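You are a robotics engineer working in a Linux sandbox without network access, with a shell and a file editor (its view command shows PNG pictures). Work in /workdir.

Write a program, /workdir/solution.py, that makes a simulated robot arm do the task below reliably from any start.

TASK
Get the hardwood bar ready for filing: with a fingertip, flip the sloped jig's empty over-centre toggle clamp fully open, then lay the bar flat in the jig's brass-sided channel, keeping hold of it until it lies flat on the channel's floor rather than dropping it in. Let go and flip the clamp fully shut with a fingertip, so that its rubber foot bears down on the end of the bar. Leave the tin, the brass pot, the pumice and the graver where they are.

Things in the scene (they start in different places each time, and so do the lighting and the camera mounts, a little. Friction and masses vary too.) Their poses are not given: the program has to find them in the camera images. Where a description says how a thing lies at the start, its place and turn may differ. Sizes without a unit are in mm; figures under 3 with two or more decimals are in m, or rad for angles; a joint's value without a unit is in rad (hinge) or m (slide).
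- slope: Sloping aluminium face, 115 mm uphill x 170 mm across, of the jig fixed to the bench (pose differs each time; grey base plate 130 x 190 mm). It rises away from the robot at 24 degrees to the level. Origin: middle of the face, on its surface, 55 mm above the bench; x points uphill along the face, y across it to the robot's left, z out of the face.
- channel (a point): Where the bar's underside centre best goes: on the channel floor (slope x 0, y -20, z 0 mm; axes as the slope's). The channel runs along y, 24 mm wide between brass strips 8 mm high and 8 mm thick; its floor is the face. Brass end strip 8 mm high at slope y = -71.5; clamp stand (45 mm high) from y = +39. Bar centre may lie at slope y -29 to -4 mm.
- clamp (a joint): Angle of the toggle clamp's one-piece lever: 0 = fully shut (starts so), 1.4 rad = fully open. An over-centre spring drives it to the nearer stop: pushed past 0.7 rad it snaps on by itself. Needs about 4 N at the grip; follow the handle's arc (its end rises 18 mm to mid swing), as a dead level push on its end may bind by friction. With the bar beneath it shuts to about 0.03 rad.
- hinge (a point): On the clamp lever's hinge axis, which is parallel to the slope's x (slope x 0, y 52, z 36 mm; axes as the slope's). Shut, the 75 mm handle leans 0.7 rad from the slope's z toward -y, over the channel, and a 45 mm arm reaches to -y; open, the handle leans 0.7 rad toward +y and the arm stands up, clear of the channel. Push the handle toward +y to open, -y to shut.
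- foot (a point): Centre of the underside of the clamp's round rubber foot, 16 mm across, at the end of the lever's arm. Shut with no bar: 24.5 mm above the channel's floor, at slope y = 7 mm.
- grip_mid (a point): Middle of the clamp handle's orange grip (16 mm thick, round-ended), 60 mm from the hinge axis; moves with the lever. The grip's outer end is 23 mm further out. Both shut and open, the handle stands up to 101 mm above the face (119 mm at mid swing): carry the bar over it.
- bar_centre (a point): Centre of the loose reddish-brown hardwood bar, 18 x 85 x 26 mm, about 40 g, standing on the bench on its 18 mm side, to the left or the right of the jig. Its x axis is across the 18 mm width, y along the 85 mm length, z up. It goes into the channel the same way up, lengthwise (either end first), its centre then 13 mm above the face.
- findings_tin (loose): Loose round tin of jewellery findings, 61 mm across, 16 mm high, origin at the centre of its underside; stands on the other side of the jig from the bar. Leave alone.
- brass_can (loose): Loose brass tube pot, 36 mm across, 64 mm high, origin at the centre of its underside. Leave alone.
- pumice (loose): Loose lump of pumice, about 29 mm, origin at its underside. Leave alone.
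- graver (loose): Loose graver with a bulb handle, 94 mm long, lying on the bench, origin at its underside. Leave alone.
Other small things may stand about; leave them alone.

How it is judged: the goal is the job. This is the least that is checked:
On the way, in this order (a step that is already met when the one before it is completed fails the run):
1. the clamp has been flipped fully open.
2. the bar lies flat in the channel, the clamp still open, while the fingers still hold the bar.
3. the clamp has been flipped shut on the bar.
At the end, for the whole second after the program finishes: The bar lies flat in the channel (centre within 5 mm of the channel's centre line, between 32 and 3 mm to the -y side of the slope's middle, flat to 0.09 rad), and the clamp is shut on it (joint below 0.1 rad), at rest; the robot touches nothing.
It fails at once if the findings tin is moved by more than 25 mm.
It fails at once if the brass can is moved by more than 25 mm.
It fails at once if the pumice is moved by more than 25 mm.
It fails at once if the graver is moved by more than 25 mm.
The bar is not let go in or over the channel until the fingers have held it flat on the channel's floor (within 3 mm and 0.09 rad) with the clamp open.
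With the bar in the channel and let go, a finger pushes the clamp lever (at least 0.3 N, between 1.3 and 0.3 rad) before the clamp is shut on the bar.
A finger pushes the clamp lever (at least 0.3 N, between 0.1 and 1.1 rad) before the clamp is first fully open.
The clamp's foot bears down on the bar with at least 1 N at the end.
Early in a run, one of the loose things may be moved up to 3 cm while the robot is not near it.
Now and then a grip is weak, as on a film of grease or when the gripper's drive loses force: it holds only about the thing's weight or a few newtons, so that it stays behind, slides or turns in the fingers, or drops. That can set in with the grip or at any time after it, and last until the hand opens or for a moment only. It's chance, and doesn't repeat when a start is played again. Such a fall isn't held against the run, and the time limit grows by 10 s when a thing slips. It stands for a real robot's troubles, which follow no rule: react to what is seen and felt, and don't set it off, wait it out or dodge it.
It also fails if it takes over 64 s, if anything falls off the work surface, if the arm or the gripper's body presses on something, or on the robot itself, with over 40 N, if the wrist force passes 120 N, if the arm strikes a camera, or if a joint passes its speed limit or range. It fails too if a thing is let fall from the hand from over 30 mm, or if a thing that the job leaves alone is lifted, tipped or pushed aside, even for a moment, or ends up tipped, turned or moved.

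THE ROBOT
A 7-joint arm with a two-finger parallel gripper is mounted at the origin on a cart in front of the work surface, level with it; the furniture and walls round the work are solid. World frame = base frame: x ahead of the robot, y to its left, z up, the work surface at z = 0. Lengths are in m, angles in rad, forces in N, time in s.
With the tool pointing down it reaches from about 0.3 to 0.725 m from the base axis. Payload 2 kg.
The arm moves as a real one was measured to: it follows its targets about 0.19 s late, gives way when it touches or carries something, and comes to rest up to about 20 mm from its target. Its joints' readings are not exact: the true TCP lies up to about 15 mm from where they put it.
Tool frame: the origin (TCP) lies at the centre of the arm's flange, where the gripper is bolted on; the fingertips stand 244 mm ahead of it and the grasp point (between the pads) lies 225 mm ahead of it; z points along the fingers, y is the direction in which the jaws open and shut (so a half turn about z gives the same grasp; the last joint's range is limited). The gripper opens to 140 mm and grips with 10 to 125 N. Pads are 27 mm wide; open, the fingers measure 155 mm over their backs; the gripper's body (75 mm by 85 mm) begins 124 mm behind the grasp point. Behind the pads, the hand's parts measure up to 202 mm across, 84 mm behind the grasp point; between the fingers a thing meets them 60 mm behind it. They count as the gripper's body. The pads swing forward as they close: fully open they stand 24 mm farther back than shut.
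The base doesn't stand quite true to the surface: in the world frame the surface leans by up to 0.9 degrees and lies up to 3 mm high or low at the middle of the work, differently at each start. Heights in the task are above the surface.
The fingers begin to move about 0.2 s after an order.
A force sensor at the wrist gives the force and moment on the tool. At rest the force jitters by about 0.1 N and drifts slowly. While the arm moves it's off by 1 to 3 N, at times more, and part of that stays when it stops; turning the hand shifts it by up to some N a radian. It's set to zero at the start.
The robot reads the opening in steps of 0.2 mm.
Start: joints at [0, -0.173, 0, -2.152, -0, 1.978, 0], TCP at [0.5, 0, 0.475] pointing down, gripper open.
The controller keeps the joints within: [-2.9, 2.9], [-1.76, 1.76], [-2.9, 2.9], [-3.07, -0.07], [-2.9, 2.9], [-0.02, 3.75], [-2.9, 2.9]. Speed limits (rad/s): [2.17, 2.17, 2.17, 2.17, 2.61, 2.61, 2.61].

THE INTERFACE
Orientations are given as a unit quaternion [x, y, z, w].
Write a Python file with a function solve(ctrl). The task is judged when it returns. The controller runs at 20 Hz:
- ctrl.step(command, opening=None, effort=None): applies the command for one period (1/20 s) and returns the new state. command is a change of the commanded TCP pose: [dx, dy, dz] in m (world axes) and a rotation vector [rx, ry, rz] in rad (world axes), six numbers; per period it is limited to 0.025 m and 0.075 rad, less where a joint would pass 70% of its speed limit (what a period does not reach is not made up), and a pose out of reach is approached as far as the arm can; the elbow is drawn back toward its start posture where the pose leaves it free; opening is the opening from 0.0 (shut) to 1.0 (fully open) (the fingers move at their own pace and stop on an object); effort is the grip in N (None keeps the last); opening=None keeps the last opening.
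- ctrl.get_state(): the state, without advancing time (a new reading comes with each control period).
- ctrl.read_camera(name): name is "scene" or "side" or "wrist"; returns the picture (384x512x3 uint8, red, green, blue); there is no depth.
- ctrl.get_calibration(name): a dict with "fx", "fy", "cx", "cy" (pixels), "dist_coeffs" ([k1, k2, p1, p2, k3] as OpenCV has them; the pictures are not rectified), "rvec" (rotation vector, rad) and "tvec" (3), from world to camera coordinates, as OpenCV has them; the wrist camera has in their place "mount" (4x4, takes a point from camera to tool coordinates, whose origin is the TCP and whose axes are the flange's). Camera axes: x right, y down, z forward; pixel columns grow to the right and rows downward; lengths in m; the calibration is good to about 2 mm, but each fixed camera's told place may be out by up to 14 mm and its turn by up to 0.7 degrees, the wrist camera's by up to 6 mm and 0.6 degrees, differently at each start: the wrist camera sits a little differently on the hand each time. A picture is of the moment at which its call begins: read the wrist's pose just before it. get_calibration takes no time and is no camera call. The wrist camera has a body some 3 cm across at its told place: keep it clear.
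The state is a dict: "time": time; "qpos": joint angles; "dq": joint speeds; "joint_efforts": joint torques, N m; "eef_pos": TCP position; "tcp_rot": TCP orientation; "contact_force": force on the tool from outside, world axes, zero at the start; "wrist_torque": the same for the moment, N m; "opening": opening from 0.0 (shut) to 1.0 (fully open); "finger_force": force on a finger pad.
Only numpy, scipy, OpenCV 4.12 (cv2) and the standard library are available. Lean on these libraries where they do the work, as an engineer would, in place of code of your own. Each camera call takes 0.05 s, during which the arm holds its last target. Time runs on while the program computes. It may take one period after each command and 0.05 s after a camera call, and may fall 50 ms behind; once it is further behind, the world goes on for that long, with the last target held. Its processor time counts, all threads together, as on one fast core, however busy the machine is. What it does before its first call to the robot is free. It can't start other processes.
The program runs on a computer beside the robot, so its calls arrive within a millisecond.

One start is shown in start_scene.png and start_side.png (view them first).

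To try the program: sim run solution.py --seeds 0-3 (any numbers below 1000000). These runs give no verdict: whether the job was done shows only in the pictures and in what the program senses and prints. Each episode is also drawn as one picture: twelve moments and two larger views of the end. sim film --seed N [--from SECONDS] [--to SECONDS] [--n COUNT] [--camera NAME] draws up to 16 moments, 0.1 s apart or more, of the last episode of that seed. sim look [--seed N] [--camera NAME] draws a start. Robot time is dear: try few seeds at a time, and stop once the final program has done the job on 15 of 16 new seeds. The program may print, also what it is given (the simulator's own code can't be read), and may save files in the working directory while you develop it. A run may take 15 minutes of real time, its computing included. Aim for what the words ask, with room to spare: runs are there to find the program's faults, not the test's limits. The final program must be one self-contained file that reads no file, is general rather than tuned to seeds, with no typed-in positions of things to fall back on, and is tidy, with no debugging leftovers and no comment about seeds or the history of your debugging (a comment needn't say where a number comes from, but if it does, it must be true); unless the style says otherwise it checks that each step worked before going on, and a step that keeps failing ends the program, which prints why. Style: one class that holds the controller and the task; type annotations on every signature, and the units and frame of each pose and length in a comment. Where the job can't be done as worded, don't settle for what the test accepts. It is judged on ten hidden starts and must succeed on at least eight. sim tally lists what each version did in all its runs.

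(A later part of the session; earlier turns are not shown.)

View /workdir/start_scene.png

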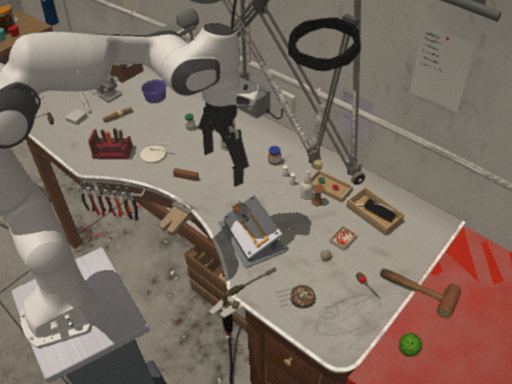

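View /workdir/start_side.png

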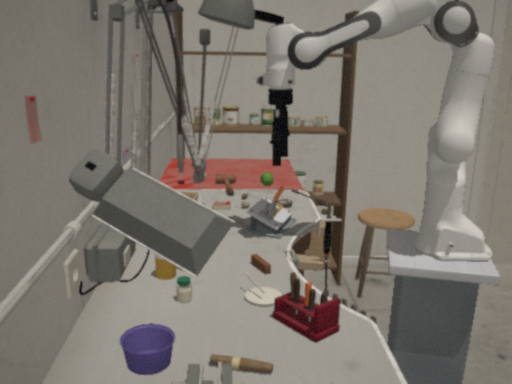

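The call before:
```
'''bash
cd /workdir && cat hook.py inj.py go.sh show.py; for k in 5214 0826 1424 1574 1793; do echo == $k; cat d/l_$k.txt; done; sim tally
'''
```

```text

import pickle as _pk, os as _os
np.set_printoptions(precision=1,suppress=True,linewidth=170,floatmode='fixed')
_ME=[None];_L=[]
def _p(*a): _L.append(' '.join(['%.1f'%_ME[0].state['time']]+[str(x) for x in a]))
_d=lambda a,b:difference(np.linalg.inv(b)@a,np.eye(4))*1e3
_rb,_rj,_la=refine_bar,refine_jig,lever_angle
def refine_bar(v,b,s):
    r=_rb(v,b,s);_p('bar %.2f'%r[0],r[1][:3,3]*1e3,_d(r[1],b));return r
def refine_jig(v,b,s,n):
    r=_rj(v,b,s,n);_p('jig',s,None if r is None else _d(r,b));return r
def lever_angle(v,s):
    r=_la(v,s);_p('lever',r if r is None else round(r,3));return r
def _wrap(n):
    f=getattr(BarClamper,n)
    def g(self,*a,**k):
        _p('>',n); r=f(self,*a,**k)
        if n=='lower': _p('lowered',_d(self.tip(),a[0]))
        if n=='close_on': _p('gap %.1f'%(self.gap()*1e3),round(self.state['finger_force']))
        return r
    setattr(BarClamper,n,g)
for _n in 'flip_clamp find_bar pick_up close_on put_back stand_up lower let_go'.split(): _wrap(_n)
INJECT=None
class _Rec:
    def __init__(s,c): s.c=c; s.log=[]; s.pics=[]; s.me=None
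    def get_state(s): return s.c.get_state()
    def get_calibration(s,n): return s.c.get_calibration(n)
    def step(s,*a,**k):
        if INJECT: a=INJECT(s.me,a)
        r=s.c.step(*a,**k); s.log.append((r,s.me.goal,s.me.trim,s.me.slope,a)); return r
    def read_camera(s,n):
        st=s.c.get_state(); im=s.c.read_camera(n); s.pics.append((n,st,im,s.me.mount,s.me.slope,s.me.held)); return im
def solve(ctrl):
    r=_Rec(ctrl); me=_ME[0]=r.me=BarClamper(r)
    try: me.run()
    finally:
        key='%04d'%(int(abs(me.lenses['scene']['tvec'][0])*1e6)%10000)
        _pk.dump((me.lenses,r.log,r.pics),open('d/r_%s.pkl'%key,'wb')); open('d/l_%s.txt'%key,'w').write('\n'.join(_L)+'\n')
        print('saved',key,[l for l in _L if 'felt' in l or 'plan' in l or 'lowered' in l or 'lever' in l or 'None' in l])
_pr,_fo=plan_route,find_obstacles
def plan_route(g,b,gap,o,h):
    r=_pr(g,b,gap,o,h)
    if r[1]: _p('plan cost %.1f crowd %.1f n=%d'%(r[0]*1e3,crowding(r[1],b,gap,o)*1e3,len(o)),'legs',len(r[1]),'tip in bar',(np.linalg.inv(b)@r[1][-1])[:3,3]*1e3,'tilt %.0f twist %.1f'%(np.degrees(np.arccos(-r[1][-1][2,2])),wrist_twist(r[1][-1])))
    return r
_fb=BarClamper.feel_bench
def _f(s,e):
    r=_fb(s,e);_p('felt %.1f'%(r*1e3));return r
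BarClamper.feel_bench=_f

_I={'n':0}
def INJECT(me,a):
    if me.held is not None and _I['n']==0:
        t=me.tip()[:3,3];L=transform(np.linalg.inv(me.slope),t)
        if COND: _I['n']=1;_p('INJECT',t*1e3)
    if 0<_I['n']<=5:
        _I['n']+=1; return (a[0],.2,a[2])
    return a
# usage: go.sh seeds [cond]
cat solution.py hook.py > dev.py
[ -n "$2" ] && sed "s/COND/$2/" inj.py >> dev.py
sim run dev.py --seeds $1 | grep -v -e ' run$' -e printed:
import sys,pickle
from vis import *
np.set_printoptions(precision=1,suppress=True,linewidth=170,floatmode='fixed')
cal,log,pics=pickle.load(open('d/r_%s.pkl'%sys.argv[1],'rb'))
def tool(s): return make_pose(s['eef_pos'],Rotation.from_quat(s['tcp_rot']).as_rotvec())
out=[]
for n,s,im,M,J,H in pics:
    if n!='wrist': continue
    im=im[:,:,::-1].copy();cv2.putText(im,'%.1f'%s['time'],(5,20),0,.6,(0,255,0),2);out.append(im)
if len(sys.argv)>2 and sys.argv[2]!='-': out=out[int(sys.argv[2]):][:16]
while len(out)%4: out.append(0*out[0])
cv2.imwrite('m.png',np.vstack([np.hstack(out[i:i+4]) for i in range(0,len(out),4)]))
if len(sys.argv)>3:
  for s,g,tr,J,a in log:
    if float(sys.argv[3])<=s['time']<=float(sys.argv[4]):
        Ji=np.linalg.inv(J);t=tool(s)@make_pose((0,0,.244))
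        print('%.2f'%s['time'],(Ji@g)[:3,3]*1e3,difference(Ji@t,Ji@g)*1e3,Ji[:3,:3]@s['contact_force'],'%.1f %.0f'%(s['opening']*140,s['finger_force']))
== 5214
1.1 jig 0.009 [-0.6  1.8  5.1 11.4 -5.5 10.8]
1.1 > flip_clamp
7.0 jig 0.003 [ 0.1  0.5  0.3  0.7 -0.2 -1.2]
7.0 lever 1.45
7.0 > find_bar
10.3 bar 0.92 [521.4 179.1  17.1] [-0.3  0.2 -0.6 -0.0 -0.3 13.5]
10.3 > pick_up
10.3 plan cost 0.0 crowd 0.0 n=519 legs 3 tip in bar [-0.0  0.0  0.0] tilt 0 twist 0.5
13.3 bar 0.94 [520.5 182.6  16.6] [ 3.1 -1.9 -0.5 -0.0  0.1  0.7]
14.4 > lower
15.4 lowered [ 0.3  0.1  8.5 -1.1  0.1  1.2]
15.4 felt 6.3
16.7 > close_on
17.2 gap 15.5 42
17.2 bar 0.95 [519.6 181.2  24.9] [ 0.2  0.7 -0.0  0.2  0.3 -1.0]
18.6 bar 0.95 [524.8 178.1 170.9] [-0.2 -0.3 -1.4 11.9  0.6 -1.0]
20.2 jig 0.003 [-0.3  1.8 -1.5  0.8  0.6 -2.6]
20.2 bar 0.92 [558.1 -49.2 184.4] [-0.2 -0.4 -2.0 19.9  0.8 -1.6]
21.9 jig 0.003 [-0.6  1.8  1.4 -0.1  1.5  1.9]
21.9 bar 0.92 [597.5 -56.9  98.4] [-0.0 -0.2 -0.5 25.6  0.2 -1.5]
21.9 > lower
23.8 lowered [-0.1  1.6 -6.1 -2.8  0.2  0.7]
23.8 > lower
24.7 lowered [ 0.1  1.6 -5.6 -3.3  1.4  0.9]
24.7 jig 0.003 [-0.7  0.1  0.3  1.3  1.1  6.3]
24.7 > put_back
24.7 plan cost 0.5 crowd 0.0 n=519 legs 3 tip in bar [-0.2 -1.1  0.4] tilt 0 twist 0.5
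29.3 > lower
31.3 lowered [ 0.2  1.0 -6.2 -4.6 -0.9 -0.2]
31.3 > lower
32.3 lowered [ 0.7  1.7 -6.1 -8.4  0.7 -0.9]
32.3 > let_go
32.6 > find_bar
36.2 bar 0.91 [526.8 175.0  17.4] [-0.2  0.1  0.1 -0.0  0.3  6.0]
36.2 bar 0.62 [399.4 517.4  18.1] [ -4.8   0.5  -1.8   0.1  -0.1 -75.7]
36.2 bar 0.60 [396.7 519.8  20.5] [  4.5  -2.6   3.1  -0.0   0.0 -87.2]
36.2 bar 0.67 [523.3 177.3  23.2] [ -9.8   1.6   4.3  -0.1   0.0 -26.3]
36.2 bar 0.92 [526.7 174.8  17.9] [ -0.0   0.2   0.5 -22.6  23.6   1.9]
36.2 bar 0.66 [396.3 524.5  12.8] [  5.6  -4.2   6.3 109.1  33.2 -21.8]
36.2 bar 0.57 [396.1 514.8  29.7] [  -2.9    4.2    9.3 -114.0  -51.2  -18.2]
36.2 bar 0.67 [523.3 176.9  23.7] [ -0.5   0.3  -0.3  -3.6  11.1 -24.8]
36.2 > pick_up
36.2 plan cost 0.0 crowd 0.0 n=594 legs 3 tip in bar [0.0 0.0 0.0] tilt 0 twist 0.5
39.4 bar 0.97 [524.7 178.1  18.3] [ 3.7 -0.8  0.9  0.0  0.1  4.8]
40.5 > lower
41.5 lowered [ 0.8 -1.3 10.2  2.3  1.6  2.3]
41.5 felt 4.6
42.9 > close_on
43.3 gap 15.5 42
43.3 bar 0.95 [524.0 178.0  24.8] [ 0.2 -0.4 -0.0  0.1  0.3 -0.8]
44.7 bar 0.94 [530.2 176.5 170.5] [-0.2 -0.2 -1.6 15.6  0.6 -1.0]
46.3 jig 0.003 [ 1.3 -1.9 -1.0  0.9  1.0 -8.1]
46.3 bar 0.92 [557.3 -45.5 184.3] [-0.1 -0.3 -2.0 15.1  0.7 -1.3]
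48.0 jig 0.003 [-0.8  1.7  0.9  0.2  0.0  5.0]
48.0 bar 0.92 [597.9 -57.0  98.5] [-0.1 -0.2 -1.3 21.6  0.6 -1.0]
48.0 > lower
49.6 lowered [ -0.1   1.6 -12.5  -2.5   0.1   0.8]
49.6 > lower
50.4 lowered [  0.5   1.9 -11.4  -4.6   1.5   0.6]
50.4 jig 0.003 [-0.2 -0.1  0.1  1.0  0.2 -2.6]
50.4 > put_back
50.4 plan cost 0.5 crowd 0.0 n=519 legs 3 tip in bar [-0.2 -0.3  0.4] tilt 0 twist 0.5
55.0 > lower
56.6 lowered [  0.0   0.5 -12.4  -3.7  -1.2  -0.4]
56.6 > lower
57.7 lowered [  1.7   3.4 -11.9 -11.2   5.7   0.8]
57.7 > let_go
58.1 > find_bar
61.7 bar 0.93 [528.7 174.7  16.8] [-0.1 -0.7 -0.7 -0.0  0.4  4.5]
61.7 bar 0.62 [399.0 517.8  17.9] [ -4.3   0.1  -1.0   0.2  -0.0 -98.5]
61.7 bar 0.56 [397.4 515.8  26.8] [  1.9  -0.1   9.2  -0.2   0.1 -43.2]
61.7 bar 0.68 [524.9 176.4  23.2] [ -9.7   1.4   4.1  -0.0   0.0 -81.2]
61.7 bar 0.94 [528.5 174.4  17.5] [ -0.0   0.3   0.7 -36.1  25.3   5.3]
61.7 bar 0.63 [395.8 525.6  11.6] [  6.8  -4.6   6.7 113.0   8.4   1.2]
61.7 bar 0.54 [395.0 515.9  29.3] [   1.9    1.4    2.5 -100.7    1.0 -112.4]
61.7 bar 0.68 [525.9 175.5  23.3] [-0.1 -0.1 -1.4 23.9 58.4 18.5]
61.7 > pick_up
61.7 plan cost 0.0 crowd 0.0 n=605 legs 3 tip in bar [ 0.0 -0.0  0.0] tilt 0 twist 0.5
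64.8 bar 0.96 [525.9 177.2  19.7] [3.9 0.2 2.9 0.0 0.2 5.0]
65.7 > lower
66.9 lowered [ 0.7 -1.2 11.6  1.6  1.3  1.7]
66.9 felt 3.3
68.2 > close_on
68.7 gap 15.5 42
68.7 bar 0.95 [525.6 177.6  24.8] [ 0.2 -1.0 -0.0  0.1  0.3 -0.3]
70.1 bar 0.94 [532.6 176.4 171.0] [-0.2 -0.2 -1.3  8.7  0.6 -0.6]
71.7 jig 0.003 [ 0.9 -1.7 -1.0  0.7  0.6 -0.8]
71.7 bar 0.92 [557.3 -46.9 184.0] [-0.2 -0.1 -1.7  0.9  0.8 -0.2]
73.4 jig 0.003 [-0.8  1.8  1.0  0.9  0.2  4.0]
73.4 bar 0.92 [597.6 -57.0  98.7] [-0.1 -0.2 -0.9 19.8  0.4 -1.0]
73.4 > lower
== 0826
1.2 jig 0.009 [-1.3 -0.0 10.8  6.9 -4.1 47.6]
1.2 > flip_clamp
7.0 jig 0.003 [ 0.1  0.3 -0.2  1.1 -0.6 -1.1]
7.0 lever 1.45
7.0 > find_bar
11.2 bar 0.88 [ 627.6 -250.4   25.8] [ -1.9  -0.0   3.6  -0.1  -0.2 -28.0]
11.2 > pick_up
11.2 plan cost 0.0 crowd 0.0 n=1004 legs 3 tip in bar [-0.0  0.0  0.0] tilt 0 twist 2.3
14.6 bar 0.93 [ 627.7 -250.6   24.7] [ 0.0 -0.2 -1.1 -0.0  0.0 -3.2]
15.7 > lower
16.9 lowered [-2.4  3.0 12.7  1.4 -3.8 -0.6]
16.9 felt 2.1
18.4 > close_on
18.9 gap 15.5 42
18.9 bar 0.92 [ 627.0 -250.6   28.0] [-0.3 -0.8 -0.2 -0.6  0.1 -1.3]
20.4 bar 0.90 [ 628.6 -256.2  180.7] [ -0.0   0.3   0.2 -59.1  -0.0  -3.1]
21.9 jig 0.003 [-0.7  0.8  0.1  0.6  0.6 -0.4]
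21.9 bar 0.92 [587.3 -53.9 190.6] [  0.0   0.3  -0.2 -65.6  -0.1  -3.1]
23.6 jig 0.003 [-0.7  1.8  0.7  1.2  1.2  5.0]
23.6 bar 0.90 [627.1 -61.4 104.8] [  0.1   0.1  -0.6 -17.0   0.1   0.3]
23.6 > lower
25.6 lowered [ 0.0  1.3 -4.8 -1.9 -0.5 -1.5]
25.6 > lower
26.5 lowered [-0.2  2.0 -4.2 -4.8 -2.3 -3.0]
26.5 jig 0.003 [-0.2  0.6 -0.7  0.5  2.3 -0.5]
26.5 > put_back
26.5 plan cost 0.8 crowd 0.0 n=1004 legs 3 tip in bar [-0.3 -0.5  0.8] tilt 0 twist 0.8
33.0 > lower
35.2 lowered [ 2.1 -2.7 -2.9 -1.8  3.2 -0.1]
35.2 > lower
36.1 lowered [ 2.9 -4.5 -2.3  5.6  6.8  0.5]
36.1 > let_go
36.5 > find_bar
43.3 bar 0.87 [ 632.1 -252.0   24.0] [ -1.2  -0.9   2.4  -0.1  -0.0 -22.5]
43.3 bar 0.69 [ 631.2 -252.5   29.3] [-11.7  -1.9  -2.9  -0.1  -0.1 -73.4]
43.3 bar 0.24 [ 695.6 -382.1   19.8] [ -0.6  -0.1  -1.8   0.0   0.0 160.3]
43.3 bar 0.22 [ 696.2 -381.1   17.4] [ 0.1  0.2  1.1 -0.0 -0.0 63.6]
43.3 bar 0.87 [ 632.1 -252.1   24.2] [ -0.1  -0.0   0.2 -10.7  -3.1  -2.8]
43.3 bar 0.71 [ 633.1 -251.4   30.7] [  -1.4    0.5    2.1  -74.0  -96.6 -109.2]
43.3 bar 0.26 [ 695.0 -381.4   21.6] [  1.0  -0.0   1.8  44.0 195.6 204.4]
43.3 bar 0.24 [ 696.5 -381.7   17.3] [   0.1   -0.2   -0.6 -152.4  211.5   -4.5]
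43.3 > pick_up
43.3 plan cost 0.0 crowd 0.0 n=1177 legs 3 tip in bar [0.0 0.0 0.0] tilt 0 twist 2.3
46.9 bar 0.93 [ 632.1 -251.9   25.1] [-0.0  0.1  1.2 -0.1  0.1 -3.4]
47.9 > lower
49.1 lowered [-2.5  2.6 13.1 -0.5 -2.0  0.8]
49.1 felt 1.7
50.6 > close_on
51.1 gap 15.5 42
51.1 bar 0.92 [ 631.1 -251.7   28.0] [-0.3 -0.3 -0.2 -0.6  0.1 -1.4]
52.5 bar 0.88 [ 633.6 -257.5  178.3] [  0.2   0.5  -1.1 -42.3   0.3  -2.4]
54.1 jig 0.003 [ 0.6 -2.5 -0.6  0.2  1.2 -1.1]
54.1 bar 0.93 [586.9 -51.1 190.0] [  0.1   0.3  -0.6 -48.8   0.0  -1.5]
55.8 jig 0.003 [-0.4  1.8  1.2  0.5  0.6  0.8]
55.8 bar 0.92 [627.3 -61.5 104.4] [  0.1   0.1  -0.4 -24.0   0.2  -0.8]
55.8 > lower
58.2 lowered [-0.1  2.2  2.2 -4.6 -0.8 -0.3]
58.2 > lower
59.1 lowered [-0.2  2.2  2.4 -4.8 -2.6 -1.8]
59.1 jig 0.003 [-0.6  0.4  1.3  4.4 -0.0  2.8]
59.1 > let_go
60.3 > find_bar
64.1 bar 0.93 [636.5 -63.1  76.2] [ 0.1  1.1 -3.8  0.3  0.3 -0.6]
64.1 bar 0.76 [634.6 -62.7  74.8] [16.8 13.6 51.6 -0.3  0.0 56.9]
64.1 bar 0.66 [645.1 -55.6  46.3] [-27.1   6.2   8.5  -0.2   0.0 -81.3]
64.1 bar 0.68 [634.9 -62.9  80.6] [ -4.9  -0.0   1.0   0.7   0.1 -70.2]
64.1 bar 0.94 [636.7 -63.0  75.7] [ 0.0  0.1 -0.6 28.5  5.4 -2.1]
64.1 bar 0.92 [635.6 -62.9  75.4] [ -1.0   0.1   0.6 -18.8 237.7   0.7]
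64.1 bar 0.65 [634.1 -62.9  79.0] [-33.2   6.0  10.0 -64.4 108.3  55.3]
64.1 bar 0.65 [634.3 -62.8  78.7] [   1.5    0.3   -1.3  160.1 -110.0   86.5]
64.1 > pick_up
64.1 plan cost 12.7 crowd 0.0 n=216 legs 3 tip in bar [  0.0 -24.0   4.9] tilt 33 twist 1.4
69.4 bar 0.94 [633.7 -65.0  73.4] [-3.5 -2.1 -1.5 -0.0  0.1  4.4]
71.5 > close_on
71.9 gap 15.5 42
71.9 bar 0.95 [634.9 -65.6  74.5] [-0.1  0.6  0.1 -0.4  0.2  2.5]
73.1 bar 0.94 [632.1 -75.5 174.4] [  0.2   0.2  -0.2 -31.9   0.9   4.9]
== 1424
1.5 jig 0.009 [  1.0   1.6   8.3   9.3 -15.2 -16.9]
1.5 > flip_clamp
7.2 jig 0.003 [-0.1  1.0  0.1 -0.1 -0.5 -0.4]
7.2 lever 1.45
7.2 > find_bar
11.3 bar 0.92 [ 565.6 -421.1   18.9] [ -0.4  -1.0  -2.2   0.0  -0.0 -33.5]
11.3 > pick_up
11.3 plan cost 0.0 crowd 0.0 n=474 legs 3 tip in bar [-0.0 -0.0 -0.0] tilt 0 twist 0.6
14.2 bar 0.95 [ 566.6 -417.6   17.9] [ 2.2  2.9 -1.0  0.0 -0.1  7.1]
15.3 > lower
16.5 lowered [ 0.2 -0.1 13.0  0.6  0.6 -0.8]
16.5 felt 1.9
18.0 > close_on
18.4 gap 15.5 42
18.4 bar 0.00 [ 566.3 -416.7   21.6] [-0.0 -0.0  0.0 -0.0  0.0  0.0]
19.9 bar 0.84 [ 568.4 -424.0  173.8] [-0.2 -0.9 -4.4 49.0 -0.4 -1.4]
23.1 jig 0.003 [-1.2  1.7 -0.1  0.4  1.5 -0.6]
23.1 bar 0.91 [485.2  81.6 187.7] [ 0.2 -0.3 -0.7 -9.7  0.0  0.2]
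24.9 jig 0.003 [-1.4  0.8  0.3  0.2  1.8  1.9]
24.9 bar 0.91 [527.8  75.3 101.7] [ 0.2 -0.6 -0.5 51.5  0.1 -4.1]
24.9 > lower
26.9 lowered [-0.5  2.1 -5.2 -5.3 -2.7  0.5]
26.9 > lower
27.7 lowered [ -0.2   2.0  -4.8 -13.3  -3.7   7.2]
27.7 jig 0.003 [-0.9 -0.3  0.5  2.9  2.2  3.7]
27.7 > put_back
27.7 plan cost 0.6 crowd 0.0 n=474 legs 3 tip in bar [ 0.0 -0.5  0.3] tilt 0 twist 0.6
33.8 > lower
36.2 lowered [ 0.3 -0.1 -1.1  1.0  0.4  0.1]
36.2 > lower
37.2 lowered [ 0.3 -0.1 -0.8  0.6  0.8  0.2]
37.2 > let_go
37.6 > find_bar
41.5 bar 0.94 [ 564.6 -426.8   18.5] [  0.2  -1.0  -1.8  -0.0  -0.0 -38.1]
41.5 bar 0.67 [ 564.0 -425.3   23.9] [  -7.6    1.6    0.3    0.2   -0.0 -101.4]
41.5 bar 0.22 [ 693.7 -383.6   18.1] [ 0.2 -0.0 -2.2 -0.0 -0.0 38.7]
41.5 bar 0.19 [ 693.4 -384.5   14.4] [ 1.9 -0.4 -1.5  0.0 -0.0  0.6]
41.5 bar 0.94 [ 564.5 -426.7   18.4] [ -0.0   0.1  -0.2 -38.5  -2.9   0.9]
41.5 bar 0.67 [ 564.2 -424.4   25.9] [ -2.1   0.6   0.4 -87.9  35.3  -6.7]
41.5 bar 0.23 [ 694.8 -383.4   16.7] [   1.1    0.2   -1.3   27.4 -202.0 -218.5]
41.5 bar 0.21 [ 697.4 -384.9    9.1] [   5.3   -0.4    4.1  -90.1 -214.8  -35.0]
41.5 > pick_up
41.5 plan cost 0.0 crowd 0.0 n=407 legs 3 tip in bar [-0.0  0.0  0.0] tilt 0 twist 0.6
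44.9 bar 0.00 [ 564.6 -426.8   18.5] [-0.0  0.0  0.0 -0.0  0.0  0.0]
44.9 > find_bar
48.5 bar 0.94 [ 564.7 -427.3   17.6] [ -0.1  -1.7  -2.8  -0.0  -0.1 -36.1]
48.5 bar 0.67 [ 564.0 -425.6   23.0] [  -6.7    1.0   -0.1    0.1   -0.0 -129.5]
48.5 bar 0.21 [ 693.4 -384.0   16.8] [-0.0  0.0 -3.5  0.0  0.0 95.4]
48.5 bar 0.18 [ 695.2 -384.6   15.9] [ 0.4  0.1 -0.3 -0.0 -0.0 71.6]
48.5 bar 0.94 [ 564.5 -426.5   18.5] [   0.0    0.9    0.9 -116.5   -8.1    0.9]
48.5 bar 0.66 [ 566.6 -424.1   24.2] [  -1.3    0.6    2.9 -107.0  -57.2  -10.6]
48.5 bar 0.23 [ 695.0 -384.5   15.8] [  -1.7    0.4   -1.0  -14.2  216.6 -193.6]
48.5 bar 0.19 [ 694.8 -385.1   11.4] [  4.6   0.2   0.4 -11.4 190.3  -4.3]
48.5 > pick_up
48.5 plan cost 0.0 crowd 0.0 n=389 legs 3 tip in bar [0.0 0.0 0.0] tilt 0 twist 0.6
51.6 bar 0.96 [ 565.5 -423.1   17.1] [ 2.2  3.7 -0.4  0.0 -0.1 -0.0]
52.6 > lower
53.8 lowered [ 0.0 -0.5 12.3  1.5  0.5 -0.7]
53.8 felt 2.5
55.2 > close_on
55.7 gap 15.5 42
55.7 bar 0.00 [ 565.5 -422.2   21.5] [ 0.0  0.0  0.0 -0.0  0.0 -0.0]
57.1 bar 0.83 [ 568.3 -428.1  179.5] [ 0.4  0.4  2.0  7.5  0.3 -0.8]
60.3 jig 0.003 [ 2.1 -0.5 -0.6 -0.0  1.6 -4.5]
60.3 bar 0.92 [483.5  84.0 186.2] [-0.1 -0.6 -1.6 41.7 -0.1 -3.3]
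62.1 jig 0.003 [-1.5  0.8  0.4  0.3  1.6  4.9]
62.1 bar 0.92 [527.9  75.1 101.8] [ 0.2 -0.5 -0.5 68.8  0.1 -5.3]
62.1 > lower
== 1574
1.2 jig 0.009 [-1.5  2.3  7.6  1.5  2.0  5.3]
1.2 > flip_clamp
7.0 jig 0.003 [-0.1  0.1 -0.4  1.3  1.2 -0.6]
7.0 lever 1.45
7.0 > find_bar
10.8 bar 0.90 [ 594.3 -297.3   21.4] [ 1.0  0.2  2.5  0.0  0.2 61.5]
10.8 > pick_up
10.8 plan cost 0.0 crowd 0.0 n=816 legs 3 tip in bar [0.0 0.0 0.0] tilt 0 twist 1.8
14.6 bar 0.92 [ 595.2 -295.7   20.4] [-0.5 -1.8 -1.0 -0.0  0.1  2.9]
15.7 > lower
16.9 lowered [-0.3  1.0 13.6 -0.7 -0.6  1.1]
16.9 felt 1.3
18.4 > close_on
18.9 gap 15.5 42
18.9 bar 0.93 [ 595.2 -294.7   22.7] [ 0.2 -0.7 -0.5  0.7 -0.1 -1.5]
20.3 bar 0.93 [ 601.8 -304.6  175.6] [-0.0 -0.6 -0.7 46.9 -0.0 -0.6]
22.0 jig 0.003 [-0.2  0.0 -0.2 -0.3  0.6  2.5]
22.0 bar 0.91 [587.7 -81.0 187.5] [-0.1 -0.4 -0.7 33.0  0.0 -1.0]
23.7 jig 0.003 [-0.3  2.5  0.3 -0.8  2.3  2.0]
23.7 bar 0.91 [626.6 -88.4 101.8] [-0.1 -0.3 -0.4 24.2 -0.3  0.7]
23.7 > lower
25.7 lowered [-0.0  1.7 -4.6 -2.8 -0.7 -0.5]
25.7 > lower
26.6 lowered [-0.2  2.0 -4.1 -4.3 -2.0 -1.4]
26.6 jig 0.003 [-0.5  0.4  1.2  0.4  1.2  1.5]
26.6 > let_go
30.0 jig 0.003 [ 0.7 -3.3 -1.0  0.4 -2.2 -6.8]
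30.0 bar 0.86 [637.0 -89.1  73.0] [ -3.0   1.1   1.4  -2.8 -15.5   5.3]
30.0 > flip_clamp
36.2 jig 0.003 [ 0.3  0.4  0.0 -0.7 -1.5 -0.2]
36.2 lever 0.025
36.3 bar 0.84 [637.7 -89.6  72.4] [-2.8  0.3  0.6  5.1 -4.8  0.7]
== 1793
1.1 jig 0.009 [ 2.2 -0.5  7.9 -1.7  3.0 -7.5]
1.1 > flip_clamp
6.8 jig 0.003 [ 0.0  0.4  0.2 -0.8  0.6 -1.2]
6.8 lever 1.45
6.8 > find_bar
10.1 bar 0.93 [554.7 280.0  21.2] [ -0.1   0.1  -0.0   0.0   0.5 -14.5]
10.1 > pick_up
10.1 plan cost 0.0 crowd 0.0 n=377 legs 3 tip in bar [0.0 0.0 0.0] tilt 0 twist 0.2
12.9 bar 0.93 [551.0 282.6  22.9] [4.3 1.3 1.7 0.0 0.2 4.9]
13.9 > lower
15.1 lowered [ 0.3 -0.1 12.1 -0.8  0.8  0.9]
15.1 felt 2.7
16.5 > close_on
16.9 gap 15.5 42
16.9 bar 0.93 [551.1 282.2  26.9] [ 0.1 -0.8 -0.5  0.7  0.1 -1.6]
18.4 bar 0.93 [559.5 280.6 174.6] [-0.2 -0.5 -1.6 21.1  0.6 -2.5]
19.9 jig 0.003 [-0.5  2.1 -1.2  0.3  0.8  0.9]
19.9 bar 0.93 [547.2 -29.5 187.4] [-0.2 -0.4 -1.5 -0.1  0.2 -0.2]
21.6 jig 0.003 [-0.9  1.9  1.1  0.5  1.3  3.4]
21.6 bar 0.92 [587.7 -31.4 101.8] [ -0.0  -0.2  -1.0 -15.1   0.4  -0.2]
21.6 > lower
23.6 lowered [-0.0  1.8 -5.1 -3.1  0.1  0.4]
23.6 > lower
24.4 lowered [ 0.1  2.2 -4.6 -5.0  1.2  0.4]
24.4 jig 0.003 [-0.3  0.2  0.1 -0.4  2.8  0.1]
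24.4 > put_back
24.4 plan cost 0.2 crowd 0.0 n=377 legs 3 tip in bar [-0.1  0.4  0.9] tilt 0 twist 0.2
29.1 > lower
31.2 lowered [ 0.3  1.9 -4.1 -9.3 -0.3 -1.5]
31.2 > lower
32.3 lowered [ 0.9  2.0 -3.9 -4.9  3.1  9.3]
32.3 > let_go
32.6 > find_bar
36.3 bar 0.92 [560.8 275.9  20.8] [ -0.0  -0.3   0.3  -0.0   0.3 -29.2]
36.3 bar 0.67 [559.5 275.3  26.9] [-10.4   1.9   0.4   0.2   0.1 -63.0]
36.3 bar 0.92 [560.8 275.8  21.0] [-0.0  0.1  0.2 -6.2 18.5 -0.1]
36.3 bar 0.67 [560.8 272.9  28.2] [ -1.2   0.0  -2.7 -77.7  29.8   4.0]
36.3 > pick_up
36.3 plan cost 0.0 crowd 0.0 n=494 legs 3 tip in bar [-0.0  0.0 -0.0] tilt 0 twist 0.2
39.2 bar 0.93 [557.5 278.3  23.4] [3.9 1.3 2.6 0.0 0.2 4.7]
40.2 > lower
41.4 lowered [ 0.5 -1.6 12.5  3.7  1.5  2.1]
41.4 felt 2.3
42.8 > close_on
43.2 gap 15.5 42
43.2 bar 0.93 [557.4 278.5  27.0] [ 0.1 -0.9 -0.5  0.8  0.2 -1.2]
44.6 bar 0.92 [564.9 278.2 174.4] [-0.2 -0.4 -1.2 22.0  0.9 -1.6]
46.1 jig 0.003 [ 1.2 -2.1 -1.8  0.5  0.5 -4.1]
46.1 bar 0.92 [546.8 -25.1 187.5] [-0.3 -0.5 -1.1 36.5 -0.1  0.9]
47.9 jig 0.003 [-0.9  1.9  1.2  0.5  1.1  3.7]
47.9 bar 0.92 [588.5 -31.5 100.9] [ -0.1  -0.2  -1.4 -15.8   0.7   0.7]
47.9 > lower
49.8 lowered [-0.0  1.9 -5.7 -3.4  0.3  0.6]
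49.8 > lower
50.7 lowered [ 0.1  2.1 -5.3 -4.3  1.3  0.7]
50.7 jig 0.003 [-0.3  0.0  0.9  0.9  1.7  2.1]
50.7 > put_back
50.7 plan cost 0.2 crowd 0.0 n=377 legs 3 tip in bar [-0.1  0.5  0.9] tilt 0 twist 0.2
55.3 > lower
57.7 lowered [ 0.3  1.9 -4.1 -9.2 -0.2 -1.0]
57.7 > lower
58.8 lowered [ 1.0  1.9 -3.9 -4.5  3.6 10.0]
58.8 > let_go
59.1 > find_bar
62.8 bar 0.91 [560.8 276.0  20.9] [  0.0   0.3   0.2  -0.0   0.2 -29.8]
62.8 bar 0.67 [559.5 275.4  26.7] [-10.0   2.6   0.3   0.1   0.1 -82.2]
62.8 bar 0.91 [560.6 275.9  21.5] [ -0.0   0.3   0.6 -30.9  17.8   0.5]
62.8 bar 0.66 [561.0 272.9  27.6] [ -0.8  -0.0  -2.9 -73.0 -15.3  -6.7]
62.8 > pick_up
62.8 plan cost 0.0 crowd 0.0 n=488 legs 3 tip in bar [-0.0 -0.0  0.0] tilt 0 twist 0.2
version 1, probe.py: 1 runs, on seeds 0; peak wrist force 1 N, highest fall 0 mm, largest shift of a thing to be left alone 0 mm
version 2, probe2.py: 8 runs, on seeds 1-8; peak wrist force 0 N, highest fall 0 mm, largest shift of a thing to be left alone 0 mm
version 3, dev.py: 1 runs, on seeds 1; peak wrist force 5 N, highest fall 0 mm, largest shift of a thing to be left alone 0 mm
version 4, dev.py: 2 runs, on seeds 2-3; peak wrist force 29 N, highest fall 0 mm, largest shift of a thing to be left alone 0 mm
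version 5, dev.py: 6 runs, on seeds 0,2,9,17-18,72; peak wrist force 16 N, highest fall 0 mm, largest shift of a thing to be left alone 0 mm
version 6, dev.py: 1 runs, on seeds 4; peak wrist force 11 N, highest fall 81 mm, largest shift of a thing to be left alone 0 mm
version 7, dev.py: 1 runs, on seeds 5; peak wrist force 42 N, highest fall 507 mm, largest shift of a thing to be left alone 0 mm
version 8, probe3.py: 1 runs, on seeds 0; peak wrist force 2 N, highest fall 0 mm, largest shift of a thing to be left alone 0 mm
version 9, dev.py: 1 runs, on seeds 5; peak wrist force 15 N, highest fall 134 mm, largest shift of a thing to be left alone 0 mm
version 10, dev.py: 5 runs, on seeds 5-7,13,16; peak wrist force 28 N, highest fall 0 mm, largest shift of a thing to be left alone 0 mm
The program as it stands hasn't run.
```

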